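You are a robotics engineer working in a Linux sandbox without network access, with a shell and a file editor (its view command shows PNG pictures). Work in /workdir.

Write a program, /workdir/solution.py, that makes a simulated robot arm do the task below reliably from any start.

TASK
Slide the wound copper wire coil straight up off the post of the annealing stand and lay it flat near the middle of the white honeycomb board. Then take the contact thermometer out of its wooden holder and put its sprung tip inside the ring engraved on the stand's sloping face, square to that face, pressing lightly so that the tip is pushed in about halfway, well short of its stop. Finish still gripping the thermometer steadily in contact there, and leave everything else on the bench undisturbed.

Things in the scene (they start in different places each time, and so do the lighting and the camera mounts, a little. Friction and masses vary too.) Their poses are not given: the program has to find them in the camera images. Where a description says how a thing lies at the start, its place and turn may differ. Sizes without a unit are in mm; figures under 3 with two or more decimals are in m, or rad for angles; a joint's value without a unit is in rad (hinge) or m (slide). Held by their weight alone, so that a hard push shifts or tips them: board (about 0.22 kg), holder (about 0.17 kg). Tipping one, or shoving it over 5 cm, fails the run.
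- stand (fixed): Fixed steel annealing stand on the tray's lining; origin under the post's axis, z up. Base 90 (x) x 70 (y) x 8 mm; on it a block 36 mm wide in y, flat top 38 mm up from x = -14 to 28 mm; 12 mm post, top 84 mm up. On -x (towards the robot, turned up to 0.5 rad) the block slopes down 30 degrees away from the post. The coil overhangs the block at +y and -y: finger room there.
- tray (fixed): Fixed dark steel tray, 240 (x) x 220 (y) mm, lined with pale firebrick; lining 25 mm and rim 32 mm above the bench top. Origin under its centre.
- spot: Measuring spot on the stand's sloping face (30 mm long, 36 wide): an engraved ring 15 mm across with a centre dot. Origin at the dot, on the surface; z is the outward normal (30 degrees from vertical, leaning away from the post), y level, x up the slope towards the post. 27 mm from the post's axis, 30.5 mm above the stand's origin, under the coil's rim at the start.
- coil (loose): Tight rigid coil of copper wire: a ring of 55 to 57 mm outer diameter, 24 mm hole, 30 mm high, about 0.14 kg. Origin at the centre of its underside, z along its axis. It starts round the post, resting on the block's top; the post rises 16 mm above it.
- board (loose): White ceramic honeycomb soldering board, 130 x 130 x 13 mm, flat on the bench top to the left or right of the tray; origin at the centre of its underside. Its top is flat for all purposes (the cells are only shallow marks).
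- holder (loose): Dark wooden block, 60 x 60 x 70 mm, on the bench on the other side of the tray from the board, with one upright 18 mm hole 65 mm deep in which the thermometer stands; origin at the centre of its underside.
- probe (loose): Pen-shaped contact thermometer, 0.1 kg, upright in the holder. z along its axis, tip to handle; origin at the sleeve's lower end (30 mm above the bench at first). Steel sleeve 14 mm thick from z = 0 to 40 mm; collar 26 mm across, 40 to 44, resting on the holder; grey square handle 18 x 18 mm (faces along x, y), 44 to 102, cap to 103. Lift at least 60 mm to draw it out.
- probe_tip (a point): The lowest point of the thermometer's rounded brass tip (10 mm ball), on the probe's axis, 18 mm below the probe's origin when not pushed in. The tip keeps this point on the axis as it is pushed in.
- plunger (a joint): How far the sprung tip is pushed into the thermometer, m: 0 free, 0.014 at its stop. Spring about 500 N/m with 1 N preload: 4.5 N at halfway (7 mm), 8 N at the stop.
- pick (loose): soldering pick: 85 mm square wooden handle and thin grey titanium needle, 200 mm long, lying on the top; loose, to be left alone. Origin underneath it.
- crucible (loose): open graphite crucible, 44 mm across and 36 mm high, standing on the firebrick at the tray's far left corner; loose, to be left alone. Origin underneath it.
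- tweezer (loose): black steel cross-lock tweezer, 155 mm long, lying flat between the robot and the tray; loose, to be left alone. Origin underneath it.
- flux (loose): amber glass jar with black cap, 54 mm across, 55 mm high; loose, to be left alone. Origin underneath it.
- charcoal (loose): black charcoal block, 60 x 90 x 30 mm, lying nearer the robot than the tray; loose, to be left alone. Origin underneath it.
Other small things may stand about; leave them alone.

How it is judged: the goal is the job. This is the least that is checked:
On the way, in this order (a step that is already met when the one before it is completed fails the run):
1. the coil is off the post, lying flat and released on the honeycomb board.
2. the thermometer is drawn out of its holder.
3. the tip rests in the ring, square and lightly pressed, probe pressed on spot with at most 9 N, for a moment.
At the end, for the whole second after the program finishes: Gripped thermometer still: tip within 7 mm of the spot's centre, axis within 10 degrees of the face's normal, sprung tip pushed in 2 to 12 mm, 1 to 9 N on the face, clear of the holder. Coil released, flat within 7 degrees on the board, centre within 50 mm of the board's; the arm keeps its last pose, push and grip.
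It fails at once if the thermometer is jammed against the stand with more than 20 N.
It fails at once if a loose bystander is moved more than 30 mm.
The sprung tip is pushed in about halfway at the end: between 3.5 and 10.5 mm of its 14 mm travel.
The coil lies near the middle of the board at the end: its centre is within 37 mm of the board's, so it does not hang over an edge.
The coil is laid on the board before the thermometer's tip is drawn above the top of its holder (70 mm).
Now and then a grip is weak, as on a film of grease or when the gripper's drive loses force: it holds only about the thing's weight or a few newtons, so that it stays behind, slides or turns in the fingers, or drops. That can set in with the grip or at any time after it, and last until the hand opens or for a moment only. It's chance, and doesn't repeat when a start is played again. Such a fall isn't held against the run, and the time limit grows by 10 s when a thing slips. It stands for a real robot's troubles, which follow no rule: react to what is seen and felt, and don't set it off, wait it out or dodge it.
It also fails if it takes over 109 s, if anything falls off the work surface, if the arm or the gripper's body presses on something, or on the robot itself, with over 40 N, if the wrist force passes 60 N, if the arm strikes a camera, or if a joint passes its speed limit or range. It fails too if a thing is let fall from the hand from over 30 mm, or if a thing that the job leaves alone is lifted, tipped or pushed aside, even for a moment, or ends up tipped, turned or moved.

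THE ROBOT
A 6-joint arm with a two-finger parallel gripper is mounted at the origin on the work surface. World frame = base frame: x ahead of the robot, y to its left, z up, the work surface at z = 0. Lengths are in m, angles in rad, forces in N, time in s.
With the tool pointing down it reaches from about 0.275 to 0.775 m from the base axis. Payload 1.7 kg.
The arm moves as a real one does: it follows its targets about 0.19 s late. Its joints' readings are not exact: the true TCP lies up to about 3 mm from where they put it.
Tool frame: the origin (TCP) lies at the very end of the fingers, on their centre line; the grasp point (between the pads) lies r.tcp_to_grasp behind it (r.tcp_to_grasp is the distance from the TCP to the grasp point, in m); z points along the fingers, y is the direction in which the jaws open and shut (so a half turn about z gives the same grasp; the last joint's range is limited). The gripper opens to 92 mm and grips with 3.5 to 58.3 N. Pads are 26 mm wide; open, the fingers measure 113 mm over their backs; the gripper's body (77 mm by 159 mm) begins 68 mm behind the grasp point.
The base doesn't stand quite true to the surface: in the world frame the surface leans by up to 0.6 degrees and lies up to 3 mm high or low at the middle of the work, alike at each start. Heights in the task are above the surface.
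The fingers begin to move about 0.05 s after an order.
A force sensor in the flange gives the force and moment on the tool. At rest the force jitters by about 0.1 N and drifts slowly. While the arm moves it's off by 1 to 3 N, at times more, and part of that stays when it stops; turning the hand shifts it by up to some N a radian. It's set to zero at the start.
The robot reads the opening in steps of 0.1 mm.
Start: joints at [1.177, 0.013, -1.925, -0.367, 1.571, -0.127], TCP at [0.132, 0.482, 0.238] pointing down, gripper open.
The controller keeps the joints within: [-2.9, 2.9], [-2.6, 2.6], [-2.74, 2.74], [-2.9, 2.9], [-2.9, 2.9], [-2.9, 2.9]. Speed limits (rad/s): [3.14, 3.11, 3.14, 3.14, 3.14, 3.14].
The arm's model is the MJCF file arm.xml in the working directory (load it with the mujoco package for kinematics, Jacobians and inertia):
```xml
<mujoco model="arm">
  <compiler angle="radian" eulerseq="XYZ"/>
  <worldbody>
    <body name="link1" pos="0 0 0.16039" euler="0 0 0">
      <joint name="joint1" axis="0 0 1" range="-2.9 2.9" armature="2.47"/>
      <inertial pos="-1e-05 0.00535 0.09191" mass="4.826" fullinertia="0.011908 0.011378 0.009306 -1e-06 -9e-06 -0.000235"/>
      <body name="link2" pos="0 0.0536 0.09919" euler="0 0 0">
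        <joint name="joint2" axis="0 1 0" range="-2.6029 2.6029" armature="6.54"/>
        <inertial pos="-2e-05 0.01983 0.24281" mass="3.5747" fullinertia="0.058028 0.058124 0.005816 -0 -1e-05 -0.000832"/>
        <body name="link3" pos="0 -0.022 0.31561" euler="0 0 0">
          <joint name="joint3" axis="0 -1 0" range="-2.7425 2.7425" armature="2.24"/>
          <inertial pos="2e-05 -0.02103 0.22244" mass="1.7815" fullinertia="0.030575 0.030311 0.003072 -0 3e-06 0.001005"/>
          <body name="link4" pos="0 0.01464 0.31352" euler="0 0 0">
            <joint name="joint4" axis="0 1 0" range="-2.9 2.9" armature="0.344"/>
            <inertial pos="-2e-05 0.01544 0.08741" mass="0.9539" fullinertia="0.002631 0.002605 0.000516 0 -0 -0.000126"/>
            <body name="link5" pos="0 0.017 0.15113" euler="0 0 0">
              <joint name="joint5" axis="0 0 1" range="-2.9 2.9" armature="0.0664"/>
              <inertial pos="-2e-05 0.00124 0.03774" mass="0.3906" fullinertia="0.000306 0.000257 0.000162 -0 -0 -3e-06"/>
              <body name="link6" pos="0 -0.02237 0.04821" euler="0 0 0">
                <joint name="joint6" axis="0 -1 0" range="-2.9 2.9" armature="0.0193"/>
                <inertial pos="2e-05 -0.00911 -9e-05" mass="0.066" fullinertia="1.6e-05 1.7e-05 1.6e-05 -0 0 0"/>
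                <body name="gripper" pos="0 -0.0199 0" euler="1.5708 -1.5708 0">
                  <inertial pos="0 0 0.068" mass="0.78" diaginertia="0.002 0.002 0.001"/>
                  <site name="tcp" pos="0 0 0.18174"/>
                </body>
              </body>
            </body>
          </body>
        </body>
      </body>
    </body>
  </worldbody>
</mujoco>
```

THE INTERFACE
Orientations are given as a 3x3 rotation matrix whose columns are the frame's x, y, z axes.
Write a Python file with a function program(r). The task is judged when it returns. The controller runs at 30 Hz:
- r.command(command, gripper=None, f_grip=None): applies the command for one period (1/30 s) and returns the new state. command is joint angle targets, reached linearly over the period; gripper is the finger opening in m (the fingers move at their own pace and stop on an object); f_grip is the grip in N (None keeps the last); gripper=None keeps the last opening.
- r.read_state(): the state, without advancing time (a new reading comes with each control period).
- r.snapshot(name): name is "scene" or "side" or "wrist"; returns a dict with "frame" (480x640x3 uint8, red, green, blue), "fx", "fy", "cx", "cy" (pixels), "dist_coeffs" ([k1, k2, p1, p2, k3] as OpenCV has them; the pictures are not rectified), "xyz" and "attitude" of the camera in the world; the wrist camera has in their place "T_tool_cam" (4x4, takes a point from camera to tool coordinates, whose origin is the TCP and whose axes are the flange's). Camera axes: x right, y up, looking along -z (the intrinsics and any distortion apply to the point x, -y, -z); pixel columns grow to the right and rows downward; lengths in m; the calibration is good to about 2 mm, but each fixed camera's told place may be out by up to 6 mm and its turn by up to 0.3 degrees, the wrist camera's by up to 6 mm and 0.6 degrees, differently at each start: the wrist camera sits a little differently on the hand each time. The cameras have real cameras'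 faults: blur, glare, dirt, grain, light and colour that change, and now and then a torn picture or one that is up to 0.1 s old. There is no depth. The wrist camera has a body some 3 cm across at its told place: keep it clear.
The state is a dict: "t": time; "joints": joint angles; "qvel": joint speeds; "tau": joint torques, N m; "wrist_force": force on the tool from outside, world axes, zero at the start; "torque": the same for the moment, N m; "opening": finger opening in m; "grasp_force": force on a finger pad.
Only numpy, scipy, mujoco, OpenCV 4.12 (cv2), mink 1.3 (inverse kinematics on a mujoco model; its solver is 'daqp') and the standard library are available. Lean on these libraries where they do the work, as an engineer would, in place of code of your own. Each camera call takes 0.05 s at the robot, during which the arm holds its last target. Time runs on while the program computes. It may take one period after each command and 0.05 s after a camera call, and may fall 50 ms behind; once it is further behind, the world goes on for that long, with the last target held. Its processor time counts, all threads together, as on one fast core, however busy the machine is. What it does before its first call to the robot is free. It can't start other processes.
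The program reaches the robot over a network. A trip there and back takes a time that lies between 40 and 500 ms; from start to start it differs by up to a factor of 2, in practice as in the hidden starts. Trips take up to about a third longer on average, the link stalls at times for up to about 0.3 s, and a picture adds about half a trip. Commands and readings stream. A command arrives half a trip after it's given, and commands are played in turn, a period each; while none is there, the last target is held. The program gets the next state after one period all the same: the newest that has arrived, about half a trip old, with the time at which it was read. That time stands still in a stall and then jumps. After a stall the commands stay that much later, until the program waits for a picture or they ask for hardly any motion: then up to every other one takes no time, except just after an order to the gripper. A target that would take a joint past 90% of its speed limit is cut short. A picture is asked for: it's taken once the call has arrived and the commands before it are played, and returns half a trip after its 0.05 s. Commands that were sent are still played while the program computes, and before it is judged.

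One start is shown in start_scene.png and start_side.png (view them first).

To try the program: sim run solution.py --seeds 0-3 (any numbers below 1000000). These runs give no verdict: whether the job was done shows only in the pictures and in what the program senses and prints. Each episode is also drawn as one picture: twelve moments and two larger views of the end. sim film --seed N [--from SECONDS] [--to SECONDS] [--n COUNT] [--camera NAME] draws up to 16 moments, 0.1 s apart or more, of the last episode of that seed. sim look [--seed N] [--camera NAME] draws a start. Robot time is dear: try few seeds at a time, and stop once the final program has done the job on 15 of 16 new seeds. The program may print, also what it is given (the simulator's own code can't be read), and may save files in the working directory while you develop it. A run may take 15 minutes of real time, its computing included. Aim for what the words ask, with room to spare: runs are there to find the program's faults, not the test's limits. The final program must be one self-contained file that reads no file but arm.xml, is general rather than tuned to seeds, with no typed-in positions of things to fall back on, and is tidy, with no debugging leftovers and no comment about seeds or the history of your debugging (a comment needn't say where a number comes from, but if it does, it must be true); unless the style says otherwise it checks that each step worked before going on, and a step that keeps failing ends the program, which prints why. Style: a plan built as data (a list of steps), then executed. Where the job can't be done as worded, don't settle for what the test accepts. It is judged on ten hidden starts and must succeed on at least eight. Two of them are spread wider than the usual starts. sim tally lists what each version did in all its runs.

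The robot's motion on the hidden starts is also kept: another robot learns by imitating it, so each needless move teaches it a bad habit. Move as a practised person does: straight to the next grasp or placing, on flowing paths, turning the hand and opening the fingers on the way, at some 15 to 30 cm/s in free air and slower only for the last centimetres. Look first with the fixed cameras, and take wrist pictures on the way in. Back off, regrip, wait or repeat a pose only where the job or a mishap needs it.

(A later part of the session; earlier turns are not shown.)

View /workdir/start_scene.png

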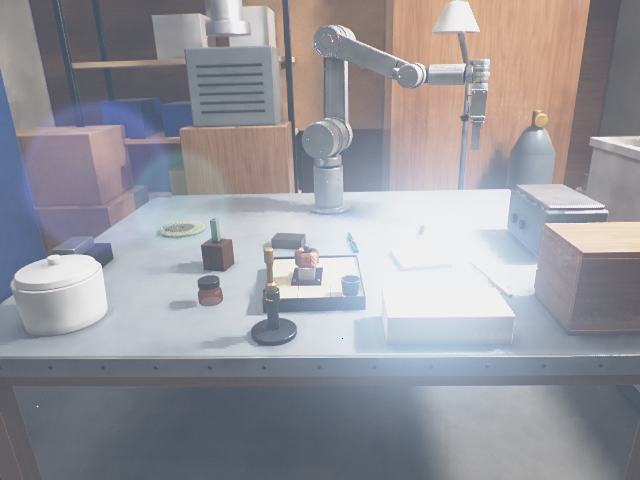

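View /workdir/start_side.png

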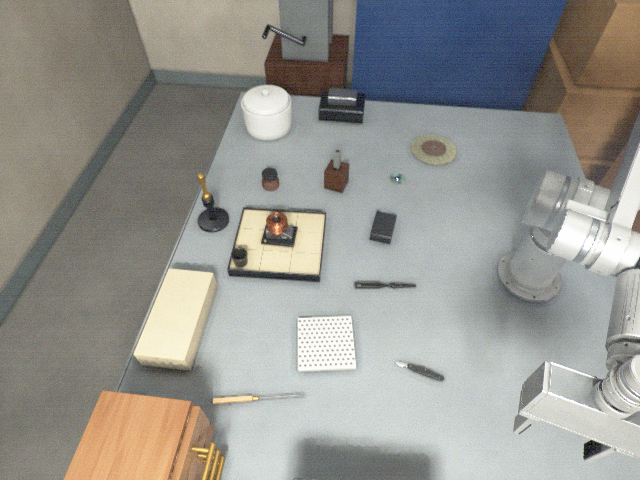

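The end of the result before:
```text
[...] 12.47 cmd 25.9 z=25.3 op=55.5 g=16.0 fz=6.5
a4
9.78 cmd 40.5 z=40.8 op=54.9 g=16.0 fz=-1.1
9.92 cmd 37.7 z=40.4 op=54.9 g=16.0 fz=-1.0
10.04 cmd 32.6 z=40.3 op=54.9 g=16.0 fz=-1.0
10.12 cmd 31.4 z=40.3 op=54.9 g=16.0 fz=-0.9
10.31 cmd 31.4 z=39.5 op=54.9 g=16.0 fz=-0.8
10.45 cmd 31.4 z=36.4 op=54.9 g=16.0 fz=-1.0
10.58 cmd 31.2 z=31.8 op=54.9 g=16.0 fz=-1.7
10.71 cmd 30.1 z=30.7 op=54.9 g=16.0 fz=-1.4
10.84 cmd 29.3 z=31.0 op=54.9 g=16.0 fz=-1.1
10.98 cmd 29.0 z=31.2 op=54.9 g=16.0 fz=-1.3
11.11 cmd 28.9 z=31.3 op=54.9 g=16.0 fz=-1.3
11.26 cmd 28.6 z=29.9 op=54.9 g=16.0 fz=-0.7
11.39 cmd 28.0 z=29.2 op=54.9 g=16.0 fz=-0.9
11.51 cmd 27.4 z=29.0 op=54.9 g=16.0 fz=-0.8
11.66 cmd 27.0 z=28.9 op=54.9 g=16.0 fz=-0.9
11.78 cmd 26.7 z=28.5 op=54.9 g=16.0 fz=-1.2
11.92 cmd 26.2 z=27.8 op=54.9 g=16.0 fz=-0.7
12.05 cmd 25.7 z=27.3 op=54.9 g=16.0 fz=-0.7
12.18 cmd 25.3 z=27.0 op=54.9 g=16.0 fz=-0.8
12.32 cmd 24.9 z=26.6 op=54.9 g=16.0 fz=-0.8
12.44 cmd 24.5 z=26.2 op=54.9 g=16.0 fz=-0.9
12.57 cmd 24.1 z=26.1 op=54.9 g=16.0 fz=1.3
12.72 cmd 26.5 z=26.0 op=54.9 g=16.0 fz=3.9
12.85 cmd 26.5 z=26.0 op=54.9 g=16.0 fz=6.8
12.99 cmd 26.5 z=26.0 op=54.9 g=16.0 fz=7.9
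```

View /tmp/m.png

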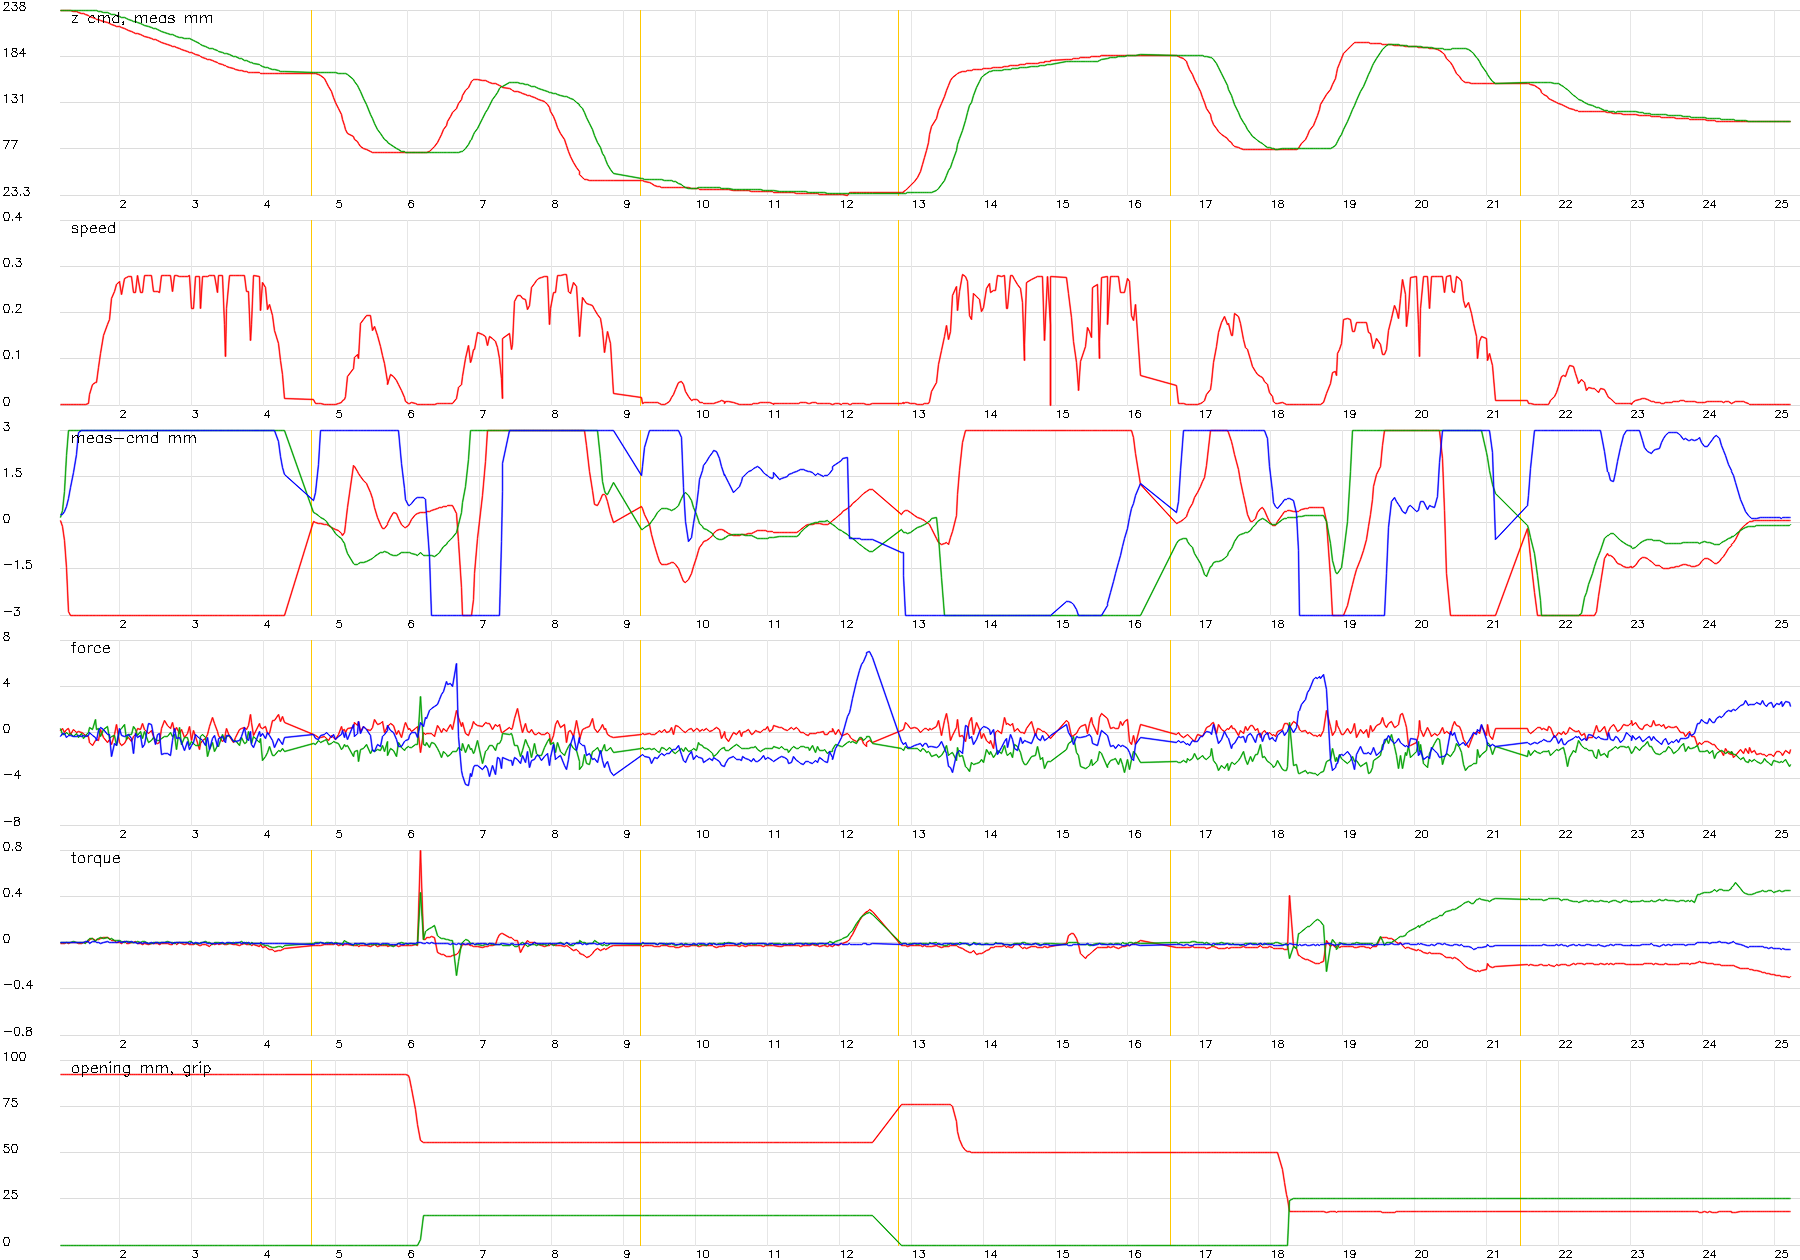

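```bash
cd /workdir; cat > dev/t5.py <<'E'
import sys; sys.path.insert(0,'dev')
from t1 import *
from plot import fk
ims=[]
for n,k,ztrue in(('x0',10,53),('x1',10,43.5),('a3',7,48.8)):
    log,sh=pickle.load(open(f'data/{n}.pkl','rb'))[:2]
    p=sh[2][1]; Tc=np.array(p['T_tool_cam']); v=View(p,Tc); P=pads(.0919)
    T,s=refine(v,P,search(v,P,np.eye(4),12*MM,step=2),(.004,.004,.004,.002,.002,.002),reaches=(8,5,3,2),prior=np.eye(4)); mount=np.linalg.inv(T)@Tc
    v=View(sh[k][1],mount); v.hand=fingers(.018,np.eye(4))
    for tl in(.05,0):
        G,s=refine(v,PROBE,hand_down((0,0,.05),0),(.003,.0003,.008,.003,tl,0),(8,4,2,2)); print(n,ztrue,(G[:3,3]*1e3).round(1),np.degrees(G[0,2]).round(1),s)
    im=cv2.resize((255*(sh[k][1]['frame'][:,:,::-1]/255)**.6).astype(np.uint8),None,fx=7,fy=7,interpolation=cv2.INTER_CUBIC); draw(im,v,PROBE,G,7); ims.append(im[245*7:440*7,300*7:390*7])
mont(ims,3,'/tmp/m.png')
E
python dev/t5.py
```

View /tmp/m.png

```text
x0 53 [-1.3  0.2 56.3] -0.7 0.6879714131355286
x0 53 [-1.2  0.2 54.6] 0.0 0.6605541706085205
x1 43.5 [ 0.5  0.2 44.2] 1.5 0.3338324725627899
x1 43.5 [-1.8  0.3 51.2] 0.0 0.34361645579338074
a3 48.8 [-0.5  0.3 52.7] -1.0 0.7065916657447815
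a3 48.8 [-0.3  0.2 50.5] 0.0 0.6647473573684692
```

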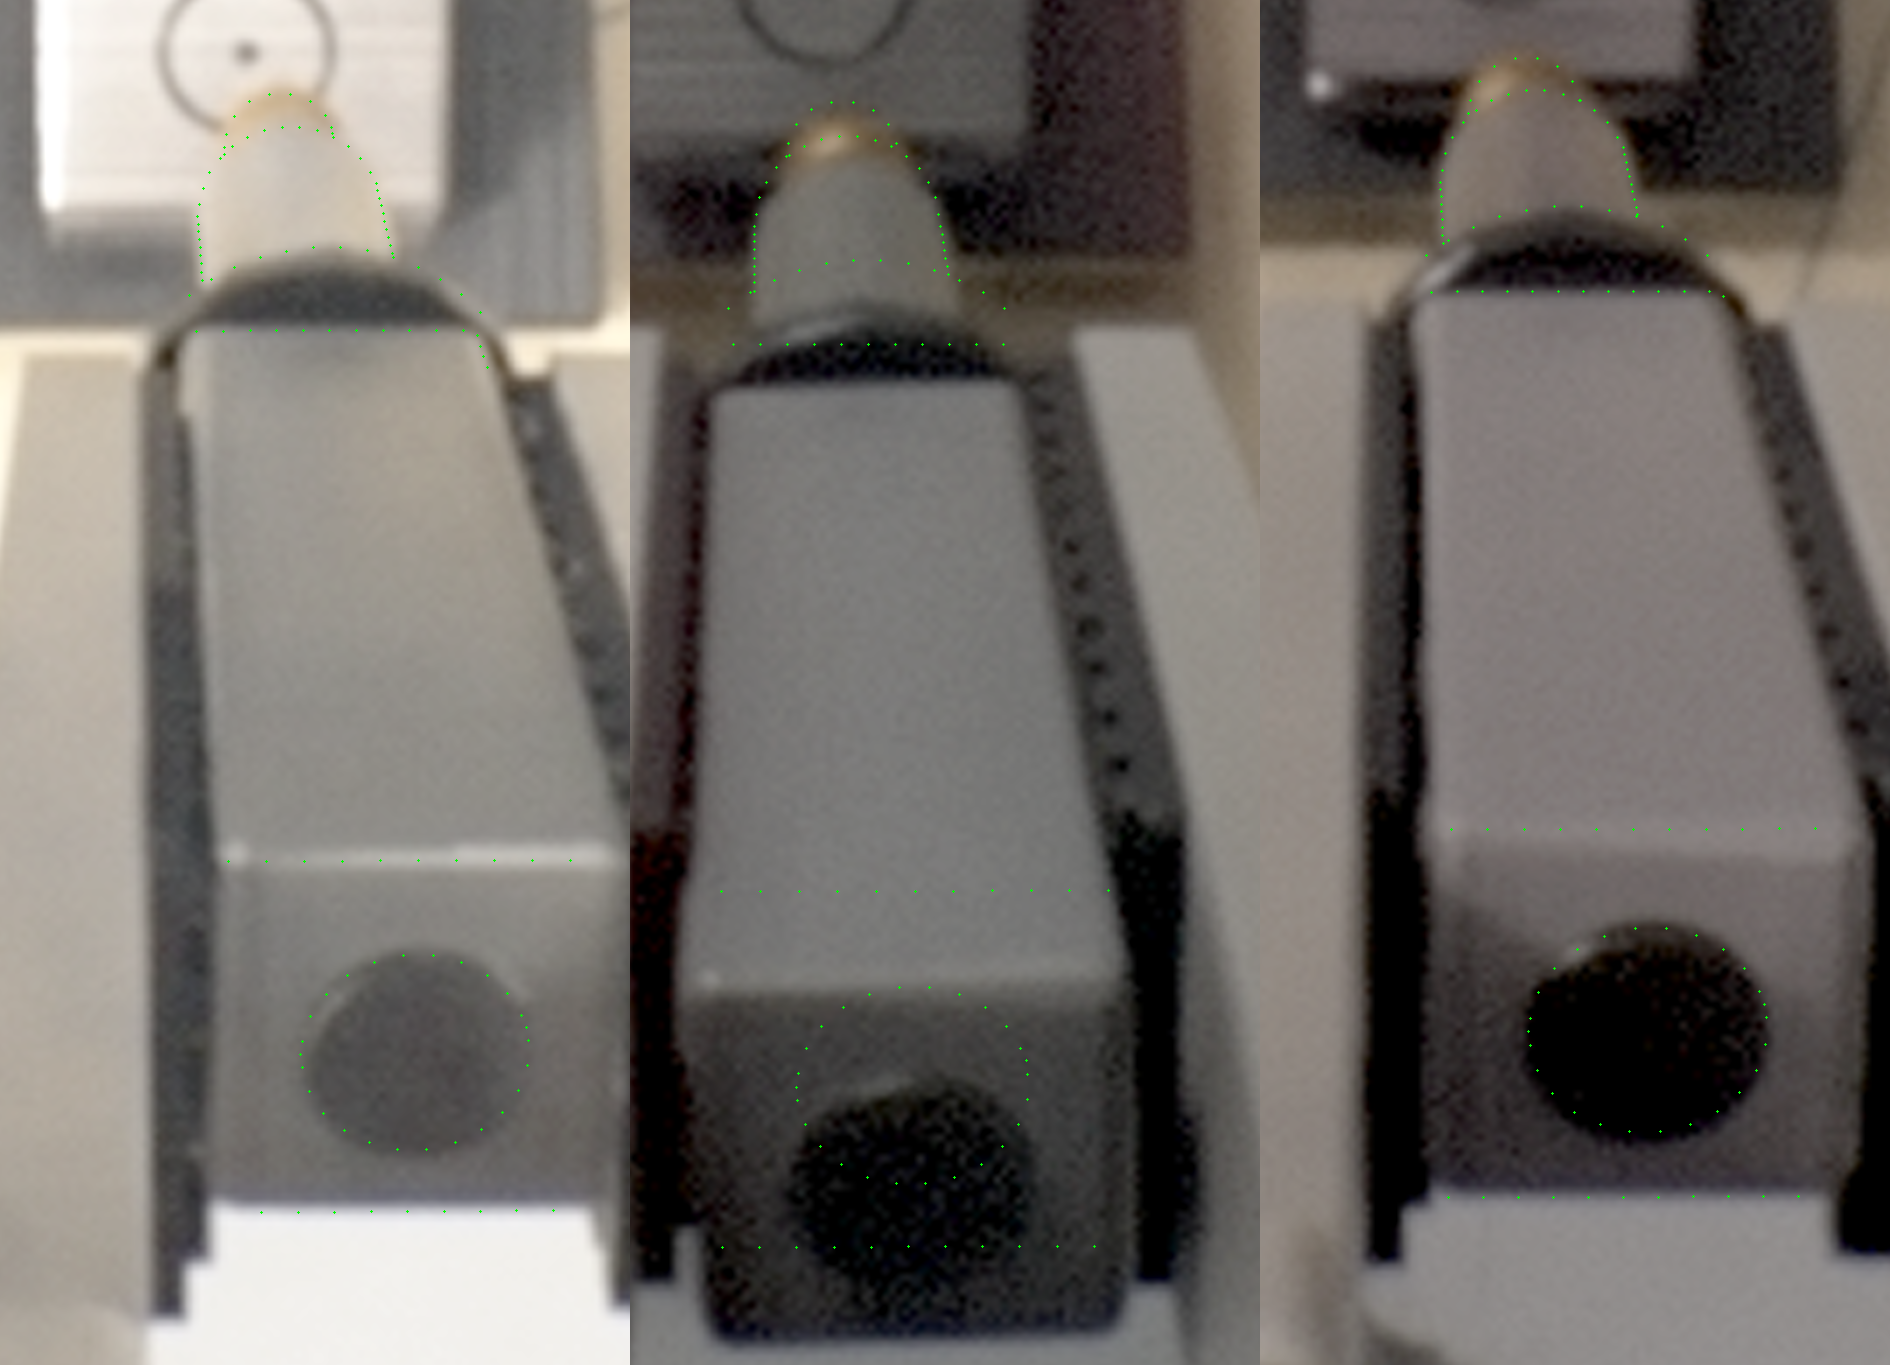

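```bash
cd /workdir; python - <<'E'
s=open('dev/p2_vision.py').read()
s=s.replace('''    def hides(self, eye''','''    def contains(self, points, margin):
        return np.all(points @ self.normals.T < self.offsets + margin, axis=-1)

    def hides(self, eye''')
s=s.replace("HANDLE = box(HANDLE_SIDE, HANDLE_SIDE, COLLAR_TOP, PROBE_TOP)","HANDLE = box(17.5 * MM, 17.5 * MM, COLLAR_TOP, PROBE_TOP)")
s=s.replace("COLLAR = cylinder(13 * MM,","COLLAR = cylinder(12.4 * MM,").replace("CAP = disc(5 * MM","CAP = disc(5.1 * MM")
s=s.replace("BALL = cylinder(4.5 * MM, TIP_Z + 2.5 * MM, -8 * MM, sides=16)","BALL = cylinder(4.5 * MM, TIP_Z + 1.5 * MM, -8 * MM, sides=16)")
s=s.replace('''BOARD_FROM_AFAR =''','''LOOSE_COIL = COIL + [Part(disc(COIL_HOLE, side * (COIL_HEIGHT / 2 + 0.2 * MM)), "grey")
                     for side in (-1, 1)]
TRAY = [Part(box(*TRAY_SIZE, 0, RIM_Z), "light", -1),
        Part(box(*(TRAY_SIZE - 10 * MM), RIM_Z, RIM_Z + 0.1 * MM), "light", 1)]
BOARD_FROM_AFAR =''')
a=s.index("def search(view"); b=s.index("def refine(")
s=s[:a]+'''def matches(view, shape, guesses, moves, pixels=6.0):
    """Each guess slid by whichever of the moves (world axes) fits best; the best comes first."""
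    found = []
    for T in guesses:
        outline = Outline(view, shape, T, pixels)
        if len(outline.points) < 8:
            found.append((0.0, T))
            continue
        scores = outline.response(view.project(apply(T, outline.points)[:, None] + moves))[1].mean(0)
        found.append((scores.max(), shifted(T, moves[scores.argmax()])))
    return [T for _, T in sorted(found, key=lambda match: -match[0])]


def lattice(a, b):
    return np.stack(np.meshgrid(a, b), -1).reshape(-1, 2)


def search(view, shape, guess, reach, turns=(0.0,), step=1.5):
    """The best match within `reach` of a guess in its own x-y plane, tried every `step` pixels."""
    count = max(2, round(reach / (step * view.pixel_size(guess[:3, 3]))))
    ticks = np.linspace(-reach, reach, 2 * count + 1)
    guesses = [guess @ upright((0, 0, 0), turn) for turn in turns]
    return matches(view, shape, guesses, lattice(ticks, ticks) @ guess[:3, :2].T, 4 * step)[0]


def best_fit(fits):
    return max(fits, key=lambda fit: fit[1])


'''+s[b:]
a=s.index("def survey(")
s=s[:a]+'''def bench_grid(height):
    return np.stack(np.meshgrid(np.arange(0.15, 0.82, 5 * MM), np.arange(-0.6, 0.6, 5 * MM), [height]),
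                    -1)[:, :, 0]


def candidates(views, images, height, allowed, patch=1):
    """Places at a height where the views' likeness maps peak together: (vote, place), best first."""
    grid = bench_grid(height)
    radius = np.hypot(grid[..., 0], grid[..., 1])
    region = allowed(grid) & (radius > 0.27) & (radius < 0.8)
    votes = [cv2.blur(sample(image, view.project(grid)), (patch, patch)) * region
             for view, image in zip(views, images)]
    votes = sum(trust * v / (v.max() + 1e-6) for trust, v in zip((1.0, 0.6), votes))
    peaks = (votes == maximum_filter(votes, 15)) & (votes > 0.55 * votes.max())
    return sorted(zip(votes[peaks] / (votes.max() + 1e-6), grid[peaks]), key=lambda c: -c[0])[:3]


def survey(views, places, shape, level, turn_step):
    """The pose at whichever candidate place the shape's edges bear out best, and its score."""
    best = (None, 0.0)
    for view in views:
        for vote, place in places:
            if vote > best[1]:
                T = search(view, shape, upright((*place[:2], level)), 25 * MM,
                           np.arange(-0.75, 0.8, turn_step), step=1.0)
                T, score = refine(view, shape, T, (0.01, 0.01, 0, 0, 0, 0.2), reaches=(2, 1.5))
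                best = best_fit([best, (T, score * vote)])
        if best[1] > 0.55:
            break
    return best

'''
open('dev/p2_vision.py','w').write(s)
s=open('dev/p1_head.py').read()
s=s.replace("LINING_Z = 25 * MM","TRAY_SIZE, LINING_Z, RIM_Z = np.array([240, 220]) * MM, 25 * MM, 32 * MM").replace("= 28 * MM, 12 * MM, 30 * MM","= 27.5 * MM, 12 * MM, 30 * MM")
s=s.replace('''SPOT_ON_STAND =''','''def at_height(T, z):
    return shifted(T, (0, 0, z - T[2, 3]))


def apart(a, b):
    """The distance between two poses, seen from above."""
    return np.linalg.norm(a[:2, 3] - b[:2, 3])


def angle_between(a, b):
    return np.arccos(np.clip(a @ b, -1, 1))


def pitched(angle):
    return pose(rotvec=(0, angle, 0))


SPOT_ON_STAND =''').replace("pose((-27 * MM, 0, 30.5 * MM), (0, -SLOPE, 0))","pose((-27 * MM, 0, 30.5 * MM)) @ pitched(-SLOPE)")
open('dev/p1_head.py','w').write(s)
s=open('dev/p3_arm.py').read()
s=s.replace("np.clip(4 * (reached + lead - gone), 0, speed)","np.clip(12 * (reached + lead - gone), 0, speed)")
a=s.index("    def behind"); b=s.index("    def creep"); s=s[:a]+s[b:]
open('dev/p3_arm.py','w').write(s)
E
cat > dev/p4_job.py <<'E'

# ---------------------------------------------------------------- the job

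WIDE_OPEN, COIL_OPEN, PROBE_OPEN = 92 * MM, 76 * MM, 50 * MM
COIL_SHUT, PROBE_SHUT = 44 * MM, 8 * MM
COIL_GRIP, PROBE_GRIP, LIGHT_GRIP = 16.0, 22.0, 6.0
COIL_VIEW, PROBE_VIEW = 0.165, 0.185
COIL_IN_HAND = hand_down((0, 0, -7.5 * MM), 0)
PROBE_IN_HAND = hand_down((0, 0, COLLAR_TOP + 5 * MM), 0)
STANDOFF = 45 * MM


class Mishap(Exception):
    """A step's check has failed."""


class Dropped(Mishap):
    """The thing has left the fingers."""


def require(condition, reason, kind=Mishap):
    if not condition:
        raise kind(reason)


class Job:
    """What is known about the bench and the hand, and the steps that act on it."""

    def __init__(self, r):
        self.r, self.arm = r, Arm(r)
        self.first_views = self.mount = self.tray = None
        self.stand = self.spot = self.board = self.holder = self.coil = self.probe = None
        self.in_hand = None
        self.grip_height = 0.0
        self.lost_at = None
        self.searched = []
        self.misses = 0

    # -- looking

    def look(self, settle):
        """A wrist picture with the arm at rest, and the tool's pose in it."""
        self.arm.hold(settle)
        shot = self.r.snapshot("wrist")
        self.arm.state = self.r.read_state()
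        tcp = self.arm.tcp()
        view = View(shot, tcp @ self.mount)
        view.hand = fingers(self.arm.state["opening"], tcp)
        return view, tcp

    def measure(self, find, what, settle=0.3):
        """The result of find(view, tcp), with a fresh picture if it gives None."""
        for wait in (settle, DT):
            found = find(*self.look(wait))
            if found is not None:
                return found
        raise Mishap(f"the wrist camera cannot make out {what}")

    def fixed_views(self):
        return [View(self.r.snapshot(name)) for name in ("side", "scene")]

    def survey_bench(self):
        views = self.first_views = self.fixed_views()
        maps = [likeness(view) for view in views]

        def find(name, look, height, allowed, shape, level=0.0, turn_step=0.15, patch=1):
            places = candidates(views, [m[look] for m in maps], height, allowed, patch)
            T, score = survey(views, places, shape, level, turn_step)
            require(score > 0.4, f"the fixed cameras cannot make out the {name}")
            return T

        self.stand = find("stand", "copper", LINING_Z + BLOCK_TOP + 0.7 * COIL_HEIGHT,
                          lambda p: np.abs(p[..., 1]) < 0.25, STAND_WITH_COIL, LINING_Z)
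        middle = self.stand[1, 3]
        self.holder = find("holder", "wood", 0.6 * HOLDER_TOP,
                           lambda p: np.abs(p[..., 1] - middle) > 0.11, HOLDER)
        side = np.sign(middle - self.holder[1, 3])
        self.board = find("board", "cells", BOARD_TOP, lambda p: (p[..., 1] - middle) * side > 0.13,
                          BOARD_FROM_AFAR, turn_step=0.1, patch=25)

    def measure_mount(self):
        shot = self.r.snapshot("wrist")
        told = np.array(shot["T_tool_cam"])
        view, shape = View(shot, told), pads(self.r.read_state()["opening"])
        T = search(view, shape, np.eye(4), 12 * MM, step=2)
        T, score = refine(view, shape, T, (4 * MM,) * 3 + (0.002,) * 3, (8, 5, 3, 2), np.eye(4))
        require(score > 0.7, "the wrist camera cannot make out the finger pads")
        self.mount = np.linalg.inv(T) @ told

    # -- handling

    def travel(self, goal, opening):
        """With an empty hand: rise clear of what stands near and go over to a goal up high."""
        here = self.arm.target
        rise = goal[2, 3] - 20 * MM - here[2, 3]
        legs = [Leg(shifted(here, rise * UP))] if rise > 10 * MM else []
        self.arm.move(legs + [Leg(goal, blend=max(10 * MM, rise - 70 * MM), opening=opening)])

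    def reach(self, goal):
        """Slide the open fingers round a thing, giving way if they meet something."""
        arm, start = self.arm, self.arm.target
        if angle_between(goal[:3, 2], start[:3, 2]) > 0.2:
            arm.move([Leg(goal @ pose((0, 0, -70 * MM)), 0.2)])
            arm.hold(0.4)
            start = arm.target
        rest = arm.force()
        legs = [Leg(goal @ pose((0, 0, -15 * MM)), 0.2), Leg(goal, 0.07, blend=8 * MM)]
        if not arm.move(legs, until=lambda: (arm.force() - rest) @ goal[:3, 2] < -10):
            arm.move([Leg(start, 0.2)])
            raise Mishap("the fingers met something on the way in")
        arm.hold(0.15)

    def holds(self, width):
        return abs(self.arm.state["opening"] - width) < 4 * MM

    def check_held(self, width, name):
        if not self.holds(width):
            self.lost_at = self.arm.tcp()
            raise Dropped(f"the {name} slipped out of the fingers")

    def carry(self, legs, width, grip, name):
        """Lift and carry a thing. If the grip is felt to fade as it leaves its seat, set it back."""
        arm, seat = self.arm, self.arm.target

        def trouble():
            faded = arm.state["grasp_force"] < 0.55 * grip
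            return not self.holds(width) or (faded and arm.target[2, 3] < seat[2, 3] + 35 * MM
                                             and apart(arm.target, seat) < 1 * MM)

        if arm.move(legs, trouble):
            return
        self.check_held(width, name)
        arm.step(arm.target, grip=LIGHT_GRIP)
        arm.move([Leg(seat, 0.1)])
        arm.hold(0.2)
        arm.hold(0.35, width + 18 * MM)
        raise Mishap(f"the grip on the {name} faded")

    # -- the coil

    def sight_coil(self):
        def find(view, _):
            stand = search(view, STAND_WITH_COIL, self.stand, 24 * MM, (-0.15, 0, 0.15), step=2.5)
            stand, base_seen = refine(view, STAND + masks(COIL_ON_BLOCK), stand,
                                      (0.01, 0.01, 0, 0, 0, 0.1), (6, 3, 2))
            coil = search(view, COIL, stand @ pose((0, 0, BLOCK_TOP + COIL_HEIGHT / 2)), 7 * MM)
            coil, coil_seen = refine(view, COIL, coil, (4 * MM, 4 * MM, 0, 0, 0, 0))
            return (stand, coil) if base_seen > 0.3 and coil_seen > 0.45 else None

        self.travel(hand_down((*self.stand[:2, 3], COIL_VIEW), yaw_of(self.stand)), WIDE_OPEN)
        self.stand, self.coil = self.measure(find, "the coil on its post")
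        self.in_hand = COIL_IN_HAND

    def reach_coil(self):
        self.reach(self.coil @ np.linalg.inv(self.in_hand))

    def grip_coil(self):
        width = self.arm.close(COIL_SHUT, COIL_GRIP)
        if not self.holds(2 * COIL_RADIUS):
            self.lost_at = self.arm.tcp()
            self.arm.hold(0.3, COIL_OPEN)
            raise Mishap(f"the fingers closed to {width / MM:.0f} mm, not on the coil")

    def coil_over_board(self, height):
        """The tool pose that holds the coil level, `height` above the board's middle."""
        axis = self.coil[:3, 2]
        level = pose(rotvec=unit(np.cross(axis, UP)) * angle_between(axis, UP)) @ self.coil
        level[:3, 3] = self.board[:3, 3] + (BOARD_TOP + height + COIL_HEIGHT / 2) * UP
        return level @ np.linalg.inv(self.in_hand)

    def carry_coil(self):
        here, over = self.arm.target, self.coil_over_board(20 * MM)
        clear = min(self.stand[2, 3] + POST_TOP + COIL_HEIGHT,
                    max(here[2, 3], over[2, 3]) + 0.6 * apart(here, over) + 15 * MM)
        legs = [Leg(at_height(here, clear + 20 * MM), 0.15),
                Leg(at_height(over, clear - 10 * MM), blend=20 * MM),
                Leg(over, 0.2, blend=min(50 * MM, 0.25 * apart(here, over)))]
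        self.carry(legs, 2 * COIL_RADIUS, COIL_GRIP, "coil")

    def sight_board(self):
        def find(view, tcp):
            self.check_held(2 * COIL_RADIUS, "coil")
            held = tcp @ self.in_hand
            coil = matches(view, COIL, [held], np.arange(4, -24, -1.5)[:, None] * MM * UP)[0]
            coil, _ = refine(view, COIL, coil, (2 * MM, 1 * MM, 8 * MM, 0, 0, 0), (4, 3, 2), held)
            view.hand.append(cylinder(COIL_RADIUS, -COIL_HEIGHT / 2, COIL_HEIGHT / 2, coil))
            for reach in (20 * MM, 60 * MM):
                board = search(view, BOARD, self.board, reach, (-0.06, 0, 0.06), step=2.5)
                board, seen = refine(view, BOARD, board, (0.01, 0.01, 4 * MM, 0, 0, 0.1), (8, 4, 2))
                if seen > 0.45:
                    return board, np.linalg.inv(tcp) @ coil
            return None

        self.board, self.in_hand = self.measure(find, "the board")

    def lay_coil(self):
        arm, rest = self.arm, self.arm.force()[2]

        def landed():
            return arm.force()[2] > rest + 3 or not self.holds(2 * COIL_RADIUS)

        arm.move([Leg(self.coil_over_board(2 * MM), 0.07)])
        require(arm.creep(-UP, 14 * MM, 0.012, 3.5 * MM, landed), "the coil did not meet the board")
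        self.lost_at = arm.tcp()
        arm.step(at_height(arm.target, arm.tcp()[2, 3] + 1 * MM))
        arm.hold(0.07)
        arm.hold(0.1, COIL_OPEN)

    def lies_on_board(self, coil):
        off = apply(np.linalg.inv(self.board), coil[:3, 3]) - (BOARD_TOP + COIL_HEIGHT / 2) * UP
        return np.hypot(*off[:2]) < 22 * MM and abs(off[2]) < 7 * MM and coil[2, 2] > 0.99

    def check_coil_laid(self):
        def find(view, _):
            coil = search(view, COIL, self.board @ pose((0, 0, BOARD_TOP + COIL_HEIGHT / 2)),
                          20 * MM, step=3)
            coil, seen = refine(view, COIL, coil, (0.01, 0.01, 2 * MM, 0, 0, 0), (6, 3, 2))
            return coil if seen > 0.55 and self.lies_on_board(coil) else None

        self.coil = self.measure(find, "the coil flat on the board's middle", settle=0.15)

    # -- the thermometer

    def sight_probe(self):
        def find(view, _):
            holder = search(view, HOLDER, self.holder, 24 * MM, (-0.15, 0, 0.15), step=2.5)
            holder, block_seen = refine(view, HOLDER, holder, (0.01, 0.01, 1 * MM, 0, 0, 0.1), (6, 3, 2))
            probe = search(view, PROBE_HEAD, holder @ pose((0, 0, PROBE_Z)), 3 * MM,
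                           np.arange(-0.75, 0.8, 0.125))
            probe, head_seen = refine(view, PROBE_HEAD, probe, (2 * MM, 2 * MM, 0, 0, 0, 0.1))
            return (holder, probe) if block_seen > 0.35 and head_seen > 0.42 else None

        yaw = nearest_turn(yaw_of(self.holder), yaw_of(self.stand), np.pi / 2)
        self.travel(hand_down((*self.holder[:2, 3], PROBE_VIEW), yaw), PROBE_OPEN)
        self.holder, probe = self.measure(find, "the thermometer in its holder")
        self.probe = upright(probe[:3, 3], nearest_turn(yaw_of(probe), yaw, np.pi / 2))
        self.in_hand = pose((0, 0, self.grip_height)) @ PROBE_IN_HAND

    def reach_probe(self):
        self.reach(self.probe @ np.linalg.inv(self.in_hand))

    def grip_probe(self):
        width = self.arm.close(PROBE_SHUT, PROBE_GRIP)
        if not self.holds(HANDLE_SIDE):
            self.lost_at = self.arm.tcp()
            self.grip_height += 3 * MM
            self.arm.hold(0.3, PROBE_OPEN)
            raise Mishap(f"the fingers closed to {width / MM:.0f} mm, not on the handle")
        self.spot = self.stand @ SPOT_ON_STAND
        self.misses = 0

    def tip_over(self, target, height):
        """The tool pose that holds the thermometer along a frame's z, its free tip `height` up."""
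        return target @ pose((0, 0, height - TIP_Z)) @ np.linalg.inv(self.in_hand)

    def bring_probe(self):
        legs = [Leg(shifted(self.arm.target, 0.125 * UP), 0.18),
                Leg(self.tip_over(self.spot, STANDOFF + 45 * MM), blend=20 * MM),
                Leg(self.tip_over(self.spot, STANDOFF), 0.15, blend=45 * MM)]
        self.carry(legs, HANDLE_SIDE, PROBE_GRIP, "thermometer")

    def probe_in_hand(self, view, tcp):
        """The thermometer's pose in the tool frame, however it has slid or turned, or None."""
        self.check_held(HANDLE_SIDE, "thermometer")
        pivot = pose((0, 0, -self.r.tcp_to_grasp))
        for turns, slide in ((3, 8), (20, 46)):
            guesses = [tcp @ pivot @ pitched(0.035 * k) @ np.linalg.inv(pivot) @ self.in_hand
                       for k in range(-turns, turns + 1)]
            moves = lattice(np.arange(-slide / 4 - 2, slide / 4 + 2.1), np.arange(-slide / 2 - 4, slide, 2))
            found = matches(view, PROBE, guesses, moves * MM @ tcp[:3, [0, 2]].T)
            probe, seen = best_fit(refine(view, PROBE, T, (2 * MM, 0.3 * MM, 2 * MM, 0.003, 0.015, 0))
                                   for T in found[:2])
            if seen > 0.56:
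                break
        view.hand += [cylinder(13 * MM, 40 * MM, PROBE_TOP, probe),
                      cylinder(7 * MM, -10 * MM, 40 * MM, probe)]
        return np.linalg.inv(tcp) @ probe if seen > 0.42 else None

    def aim_probe(self):
        def find(view, tcp):
            in_hand = self.probe_in_hand(view, tcp)
            stand = search(view, STAND, self.stand, 6 * MM)
            stand, base_seen = refine(view, STAND, stand, (4 * MM, 4 * MM, 0, 0, 0, 0.01))
            spot = stand @ SPOT_ON_STAND
            ring, ring_seen = refine(view, RING, search(view, RING, spot, 4 * MM, step=0.7),
                                     (2 * MM, 2 * MM, 0, 0, 0, 0), (2, 1.5))
            if in_hand is None or (ring_seen < 0.4 and base_seen < 0.4):
                return None
            return in_hand, ring if ring_seen >= 0.4 else spot

        in_hand, self.spot = self.measure(find, "the thermometer and the ring")
        turned = angle_between(in_hand[:3, 2], self.in_hand[:3, 2])
        self.in_hand = in_hand
        require(turned < 0.35, f"the thermometer has turned {np.degrees(turned):.0f} degrees in the fingers")

    def press_probe(self):
        arm, normal = self.arm, self.spot[:3, 2]
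        wanted = PRELOAD + SPRING * HALFWAY
        unloaded = [arm.force() @ normal]

        def push(force):
            return force @ normal - np.median(unloaded)

        def pressed(limit):
            self.check_held(HANDLE_SIDE, "thermometer")
            if push(arm.force()) < PRELOAD:
                unloaded.append(arm.force() @ normal)
            return push(arm.force()) > limit

        def find(view, tcp):
            in_hand = self.probe_in_hand(view, tcp)
            return None if in_hand is None else (in_hand, tcp @ in_hand)

        arm.move([Leg(self.tip_over(self.spot, 14 * MM), 0.1),
                  Leg(self.tip_over(self.spot, 2 * MM), 0.04, blend=8 * MM)], lambda: pressed(wanted))
        require(arm.creep(-normal, 30 * MM, 0.012, 5 * MM, lambda: pressed(2.0)),
                "the tip did not meet the face")
        force = push(arm.force())
        for _ in range(12):
            under_way = (arm.tcp()[:3, 3] - arm.target[:3, 3]) @ normal
            further = (wanted - force) / SPRING - under_way
            arm.move([Leg(shifted(arm.target, -further * normal), 0.015)])
            self.in_hand, probe = self.measure(find, "the thermometer in the fingers")
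            force = push(arm.hold(0.25))
            self.check_held(HANDLE_SIDE, "thermometer")
            probe = np.linalg.inv(self.spot) @ probe
            off = np.linalg.norm((probe[:3, 3] - probe[2, 3] / probe[2, 2] * probe[:3, 2])[:2])
            lean = np.degrees(angle_between(probe[:3, 2], UP))
            state = f"the tip is {off / MM:.1f} mm from the dot, {lean:.1f} degrees off square"
            require(off < 4.5 * MM and lean < 6, state)
            if abs(force - wanted) < 0.7:
                print(f"{state}, pressed with {force:.1f} N")
                return
        raise Mishap(f"the push does not settle ({force:.1f} N)")

E
cat > dev/p5_rescue.py <<'E'
    # -- after a mishap

    def back_off(self):
        """Lift the tip off the face to aim afresh; a second miss calls for a new grip."""
        self.arm.move([Leg(shifted(self.arm.target, STANDOFF * self.spot[:3, 2]), 0.12)])
        self.misses += 1
        require(self.misses < 2, "the thermometer does not stay put in the fingers")

    def reseat_probe(self):
        """Stand the thermometer in its holder again, so that it can be gripped afresh."""
        def find(view, tcp):
            in_hand = self.probe_in_hand(view, tcp)
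            holder, seen = refine(view, HOLDER[:2], search(view, HOLDER[:2], self.holder, 6 * MM),
                                  (4 * MM, 4 * MM, 0, 0, 0, 0.05))
            return (in_hand, holder) if in_hand is not None and seen > 0.3 else None

        def mouth():
            return upright(self.holder[:3, 3] + HOLDER_TOP * UP, yaw_of(self.stand))

        def dropped():
            return not self.holds(HANDLE_SIDE)

        arm, over = self.arm, self.tip_over(mouth(), 45 * MM)
        top = max(arm.target[2, 3] + 50 * MM, over[2, 3] + 20 * MM)
        arm.move([Leg(at_height(arm.target, top), 0.15), Leg(at_height(over, top), 0.2, blend=15 * MM),
                  Leg(over, 0.1, blend=20 * MM)], dropped)
        for height in (12 * MM, 8 * MM):
            self.in_hand, self.holder = self.measure(find, "the thermometer over its holder")
            arm.move([Leg(self.tip_over(mouth(), height), 0.08)], dropped)
        rest = arm.hold(0.4)[2]
        stuck = arm.creep(-UP, 36 * MM, 0.025, 10 * MM, lambda: arm.force()[2] > rest + 2.5)
        require(not stuck, "the thermometer does not enter its holder")
        arm.move([Leg(self.tip_over(mouth(), TIP_Z - 35 * MM), 0.06)])
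        arm.hold(0.2)
        arm.hold(0.3, PROBE_OPEN)

    def surroundings(self):
        """The solids that the hand must keep clear of when it reaches for a fallen thing."""
        if self.tray is None:
            view = self.first_views[0]
            tray = search(view, TRAY, upright((*self.stand[:2, 3], 0)), 80 * MM, np.arange(-0.4, 0.41, 0.05))
            self.tray, _ = refine(view, TRAY, tray, (0.01, 0.01, 0, 0, 0, 0.1), (2, 1.5))
        x, y = TRAY_SIZE / 2
        rims = [box(6 * MM, 2 * y, 0, RIM_Z, self.tray @ pose((side * (x - 3 * MM), 0, 0))) for side in (-1, 1)]
        rims += [box(2 * x, 6 * MM, 0, RIM_Z, self.tray @ pose((0, side * (y - 3 * MM), 0))) for side in (-1, 1)]
        return rims + [
            box(*TRAY_SIZE, 0, LINING_Z, self.tray),
            cylinder(30 * MM, 0, LINING_Z + 36 * MM, self.tray @ pose((x - 32 * MM, y - 32 * MM, 0))),
            box(90 * MM, 70 * MM, 0, 8 * MM, self.stand @ pose((-3 * MM, 0, 0))),
            box(68 * MM, 36 * MM, 0, BLOCK_TOP, self.stand @ pose((-6 * MM, 0, 0))),
            cylinder(6 * MM, 0, POST_TOP, self.stand),
            box(BOARD_SIDE, BOARD_SIDE, 0, BOARD_TOP, self.board),
            box(HOLDER_SIDE, HOLDER_SIDE, 0, HOLDER_TOP, self.holder),
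            cylinder(13 * MM, 0, PROBE_Z + PROBE_TOP, self.holder)]

    def support_under(self, point):
        """The height of the flat surface under a point: lining, board or bench."""
        for frame, size, top in ((self.tray, TRAY_SIZE, LINING_Z), (self.board, BOARD_SIDE, BOARD_TOP)):
            if np.all(np.abs(apply(np.linalg.inv(frame), point)[:2]) < size / 2):
                return frame[2, 3] + top
        return min((self.stand, self.board, self.holder),
                   key=lambda T: apart(T, pose(point)) + (T is self.stand))[2, 3] * 0.7

    def obstruction(self, view, grasp, opening):
        """How badly a grasp is in the way: of known solids, and of dark things in the picture."""
        across, along = lattice(np.linspace(-13, 13, 5), [2, 6, 11]).T * MM
        tips = np.vstack([np.c_[across, side * (opening / 2 + along), 0 * across] for side in (-1, 1)])
        body = np.c_[lattice(np.linspace(-39, 39, 9), np.linspace(-80, 80, 17)) * MM, np.full(153, -79 * MM)]
        hand = np.vstack([tips - k * 10 * MM * UP for k in range(8)] + [body, body - 15 * MM * UP])
        points = apply(grasp, hand)
        struck = sum(solid.contains(points, 2 * MM).sum() for solid in self.surroundings())
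        light = view.channels["light"]
        under = sample(light, view.project(apply(grasp, tips))[None])[0]
        return struck + np.sum(under < np.median(light[:300]) - 0.6) / 3

    def choose_coil_grasp(self, view, coil):
        """The grasp from which a coil at any tilt can be laid level; sets coil and in_hand."""
        axis = coil[:3, 2] * np.sign(coil[2, 2])
        tilt, outward = angle_between(axis, UP), bearing(coil[:3, 3])
        options = []
        if tilt < 0.2:
            for turn in np.arange(-1.5, 1.6, 0.25):
                options.append((upright(coil[:3, 3], outward + turn), COIL_IN_HAND, abs(turn)))
        else:
            for up in (axis, -axis) if tilt > 1.3 else (axis,):
                yaw = nearest_turn(bearing(up), outward, np.pi)
                lean = np.arctan2(up[0] * np.cos(yaw) + up[1] * np.sin(yaw), up[2])
                for share in (0.5, 0.35, 0.65) if tilt > 0.7 else (1.0, 0.5, 0.0):
                    grasp = pitched((share - 1) * lean) @ hand_down((0, 0, -3 * MM - 4 * MM * (share == 1)), 0)
                    options.append((upright(coil[:3, 3], yaw) @ pitched(lean), np.linalg.inv(grasp),
                                    len(options) * 0.2))
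        self.coil, self.in_hand, _ = min(options, key=lambda o: o[2] + self.obstruction(
            view, o[0] @ np.linalg.inv(o[1]), COIL_OPEN))

    def loose_coil(self, view, near):
        """The pose of a coil lying anyhow near a place, or None."""
        copper = cv2.blur(np.clip(view.channels["red"] - np.median(view.channels["red"]), 0, 0.8), (31, 31))
        found = candidates([view], [copper], near[2], lambda p: (np.linalg.norm(p - near, axis=-1) < 0.09)
                           & (np.linalg.norm(p[..., :2] - self.holder[:2, 3], axis=-1) > 0.045), patch=7)
        if not found:
            return None
        place, eye = found[0][1], view.T[:3, 3]

        def on_ray(z):
            return eye + (place - eye) * (z - eye[2]) / (place[2] - eye[2])

        floor = self.support_under(place)
        ticks = np.arange(-9, 9.1, 1.5) * MM
        moves = lattice(ticks, ticks) @ np.eye(3)[:2]
        flat = [pose(on_ray(z + COIL_HEIGHT / 2)) for z in (0, BOARD_TOP, LINING_Z, LINING_Z + BLOCK_TOP)]
        leaning = [upright(on_ray(floor + rise), yaw) @ pitched(tilt) for rise in (25 * MM, 40 * MM)
                   for tilt in (0.4, 0.8, 1.2, 1.57) for yaw in np.arange(0, 6.2, np.pi / 6)]
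        level, level_seen = refine(view, LOOSE_COIL, matches(view, LOOSE_COIL, flat, moves)[0],
                                   (4 * MM, 4 * MM, 4 * MM, 0, 0, 0), (5, 3, 2))
        tilted, tilted_seen = best_fit(refine(view, LOOSE_COIL, T, (4 * MM,) * 3 + (0.2, 0.2, 0), (6, 4, 3, 2))
                                       for T in matches(view, LOOSE_COIL, leaning, moves)[:5])
        if max(level_seen, tilted_seen) < 0.45:
            return None
        if tilted_seen > level_seen + 0.06:
            return tilted
        resting = self.support_under(level[:3, 3]) + COIL_HEIGHT / 2
        if abs(level[2, 3] - resting) < 8 * MM:
            level[:3, 3] = eye + (level[:3, 3] - eye) * (resting - eye[2]) / (level[2, 3] - eye[2])
        return level

    def find_coil(self):
        """Find the coil wherever it has got to, and say which step takes it from there."""
        lost_at, self.lost_at = self.lost_at, None
        if lost_at is not None and apart(lost_at, self.stand) < 12 * MM:
            return "sight the coil"
        self.surroundings()
        if lost_at is not None and lost_at[2, 3] < 60 * MM:
            place = np.r_[lost_at[:2, 3], 30 * MM]
        else:
            self.travel(at_height(self.arm.target, max(COIL_VIEW, self.arm.target[2, 3])), WIDE_OPEN)
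            views = self.fixed_views()
            ruled_out = np.array([self.holder[:2, 3]] + self.searched)
            places = candidates(views, [likeness(view)["copper"] for view in views], 40 * MM, lambda p: np.linalg.norm(
                p[..., None, :2] - ruled_out, axis=-1).min(-1) > 55 * MM)
            require(places, "the fixed cameras cannot find the coil")
            place = places[0][1]
        self.travel(hand_down((*place[:2], COIL_VIEW), bearing(place)), COIL_OPEN)
        for _ in range(3):
            view, _ = self.look(0.3)
            coil = self.loose_coil(view, place)
            if coil is None:
                continue
            if np.linalg.norm(coil[:2, 3] - place[:2]) < 30 * MM:
                break
            place = coil[:3, 3]
            self.travel(hand_down((*place[:2], COIL_VIEW), bearing(place)), COIL_OPEN)
        if coil is None:
            self.searched.append(place[:2])
            raise Mishap("the coil is not where it seemed to be")
        if self.lies_on_board(coil):
            return "sight the thermometer"
        if apart(coil, self.stand) < 10 * MM and abs(coil[2, 2]) > 0.98:
            return "sight the coil"
        self.choose_coil_grasp(view, coil)
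        return "reach for the coil"

    def find_probe(self):
        lost_at, self.lost_at = self.lost_at, None
        if lost_at is not None and apart(lost_at, self.holder) < 12 * MM:
            return "sight the thermometer"
        p = lost_at[:3, 3]
        self.travel(hand_down((*p[:2], 0.24), bearing(p)), WIDE_OPEN)
        self.look(0.5); self.fixed_views()
        raise SystemExit

E
cat > dev/p6_plan.py <<'E'

# ---------------------------------------------------------------- the plan

@dataclass
class Step:
    """An action and where to go on: `then` (or the name the action returns, or else the next
    step) if its checks pass, `if_failed` (or the step itself) or `if_dropped` if they do not."""
    name: str
    action: callable
    then: str = None
    if_failed: str = None
    if_dropped: str = None


FIND_COIL, FIND_PROBE, RESEAT = "find the coil", "find the thermometer", "reseat the thermometer"
DONE, MOST_FAILURES = "done", 4

PLAN = [
    Step("survey the bench", Job.survey_bench),
    Step("measure the camera's mount", Job.measure_mount),
    Step("sight the coil", Job.sight_coil, if_failed=FIND_COIL),
    Step("reach for the coil", Job.reach_coil, if_failed=FIND_COIL),
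    Step("grip the coil", Job.grip_coil, if_failed=FIND_COIL),
    Step("carry the coil", Job.carry_coil, if_failed="grip the coil", if_dropped=FIND_COIL),
    Step("sight the board", Job.sight_board, if_dropped=FIND_COIL),
    Step("lay the coil", Job.lay_coil, if_failed="sight the board"),
    Step("check the coil", Job.check_coil_laid, if_failed=FIND_COIL),
    Step("sight the thermometer", Job.sight_probe, if_failed=FIND_PROBE),
    Step("reach for the thermometer", Job.reach_probe, if_failed=FIND_PROBE),
    Step("grip the thermometer", Job.grip_probe, if_failed=FIND_PROBE),
    Step("bring the thermometer", Job.bring_probe, if_failed="grip the thermometer",
         if_dropped=FIND_PROBE),
    Step("aim the tip", Job.aim_probe, if_failed=RESEAT, if_dropped=FIND_PROBE),
    Step("press the tip", Job.press_probe, then=DONE, if_failed="back off", if_dropped=FIND_PROBE),
    # Reached only after a mishap:
    Step("back off", Job.back_off, then="aim the tip", if_failed=RESEAT),
    Step(RESEAT, Job.reseat_probe, then="sight the thermometer", if_dropped=FIND_PROBE),
    Step(FIND_COIL, Job.find_coil),
    Step(FIND_PROBE, Job.find_probe),
]


def program(r):
    job = Job(r)
    names = [step.name for step in PLAN]
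    failures = dict.fromkeys(names, 0)
    name = names[0]
    while name != DONE:
        index = names.index(name)
        step = PLAN[index]
        try:
            name = step.action(job) or step.then or names[index + 1]
        except Mishap as mishap:
            print(f"{job.arm.state['t']:.1f} s, {step.name}: {mishap}")
            failures[step.name] += 1
            if failures[step.name] >= MOST_FAILURES:
                print(f"Giving up: the step '{step.name}' keeps failing.")
                return
            name = (step.if_dropped if isinstance(mishap, Dropped) else step.if_failed) or step.name
    print("Done: the coil lies on the board and the thermometer is held in the ring.")
E
python - <<'E'
s=open('/workdir/dev/rec.py').read()
s=s.replace("s.log=[]; s.shots=[]","s.log=[]; s.shots=[]; s.seat=None; s.open=0; s.done=set(); s.m=mujoco.MjModel.from_xml_path('arm.xml'); s.d=mujoco.MjData(s.m); s.rng=np.random.default_rng()")
s=s.replace("        st=s.r.command(q,gripper,f_grip);","""        if INJECT:
            s.d.qpos[:]=q; mujoco.mj_kinematics(s.m,s.d); p=s.d.site_xpos[0].copy()
            if gripper is not None:
                kind={COIL_SHUT:'coil',PROBE_SHUT:'probe'}.get(gripper)
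                s.seat=(kind,p,s.rng.uniform(*INJECT[kind]),gripper) if kind in INJECT and kind not in s.done else None
            elif s.seat and np.linalg.norm((p-s.seat[1])[:2])>s.seat[2]:
                print('INJECT',s.seat[0],round(s.seat[2],3)); s.done.add(s.seat[0]); gripper=s.seat[3]+.018; s.back=s.seat[3]; s.seat=None; s.open=6
            elif s.open:
                s.open-=1
                if not s.open: gripper=s.back
        st=s.r.command(q,gripper,f_grip);""")
s=s.replace("    finally:","    except SystemExit: pass\n    finally:")
s+="\nINJECT={}\n"
open('/workdir/dev/rec.py','w').write(s)
s=open('/workdir/dev/rep.py').read().replace("if name in('COIL','PROBE')","if name in('COIL','PROBE','LOOSE_COIL')")
open('/workdir/dev/rep.py','w').write(s)
E
cat > dev/build.sh <<'E'
cd /workdir; cat dev/p1_head.py dev/p2_vision.py dev/p3_arm.py dev/p4_job.py dev/p5_rescue.py dev/p6_plan.py > solution.py; cat solution.py dev/rec.py > dev/x.py; echo "$1" >> dev/x.py
E
sh dev/build.sh "INJECT={'coil':(.04,.2),'probe':(.04,.25)}"; dev/run.sh dev/x.py 6-8 b
```

```text
seed 6: ran (29.32 s, 0.75 s of it while the program computed)
  peaks (forces smoothed over 0.04 s; joint_speed as a share of its limit): {'wrist_N': 14.08, 'joint_speed': 0.66}
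  printed:
    INJECT coil 0.093
    8.4 s, carry the coil: the coil slipped out of the fingers
    INJECT probe 0.16
    25.0 s, bring the thermometer: the thermometer slipped out of the fingers
    FILE r_471439.pkl
seed 7: ran (35.36 s, 0.88 s of it while the program computed)
  peaks (forces smoothed over 0.04 s; joint_speed as a share of its limit): {'wrist_N': 10.55, 'joint_speed': 0.5}
  printed:
    INJECT coil 0.181
    9.8 s, carry the coil: the coil slipped out of the fingers
    INJECT probe 0.13
    30.1 s, bring the thermometer: the thermometer slipped out of the fingers
    FILE r_453570.pkl
seed 8: ran (30.86 s, 0.96 s of it while the program computed)
  peaks (forces smoothed over 0.04 s; joint_speed as a share of its limit): {'wrist_N': 9.24, 'joint_speed': 0.55}
  printed:
    INJECT coil 0.144
    7.9 s, carry the coil: the coil slipped out of the fingers
    INJECT probe 0.129
    26.5 s, bring the thermometer: the thermometer slipped out of the fingers
    FILE r_484883.pkl
seed 6 drawn, picture: /workdir/pics/film_27_6.png
seed 7 drawn, picture: /workdir/pics/film_27_7.png
seed 8 drawn, picture: /workdir/pics/film_27_8.png
3 run
```

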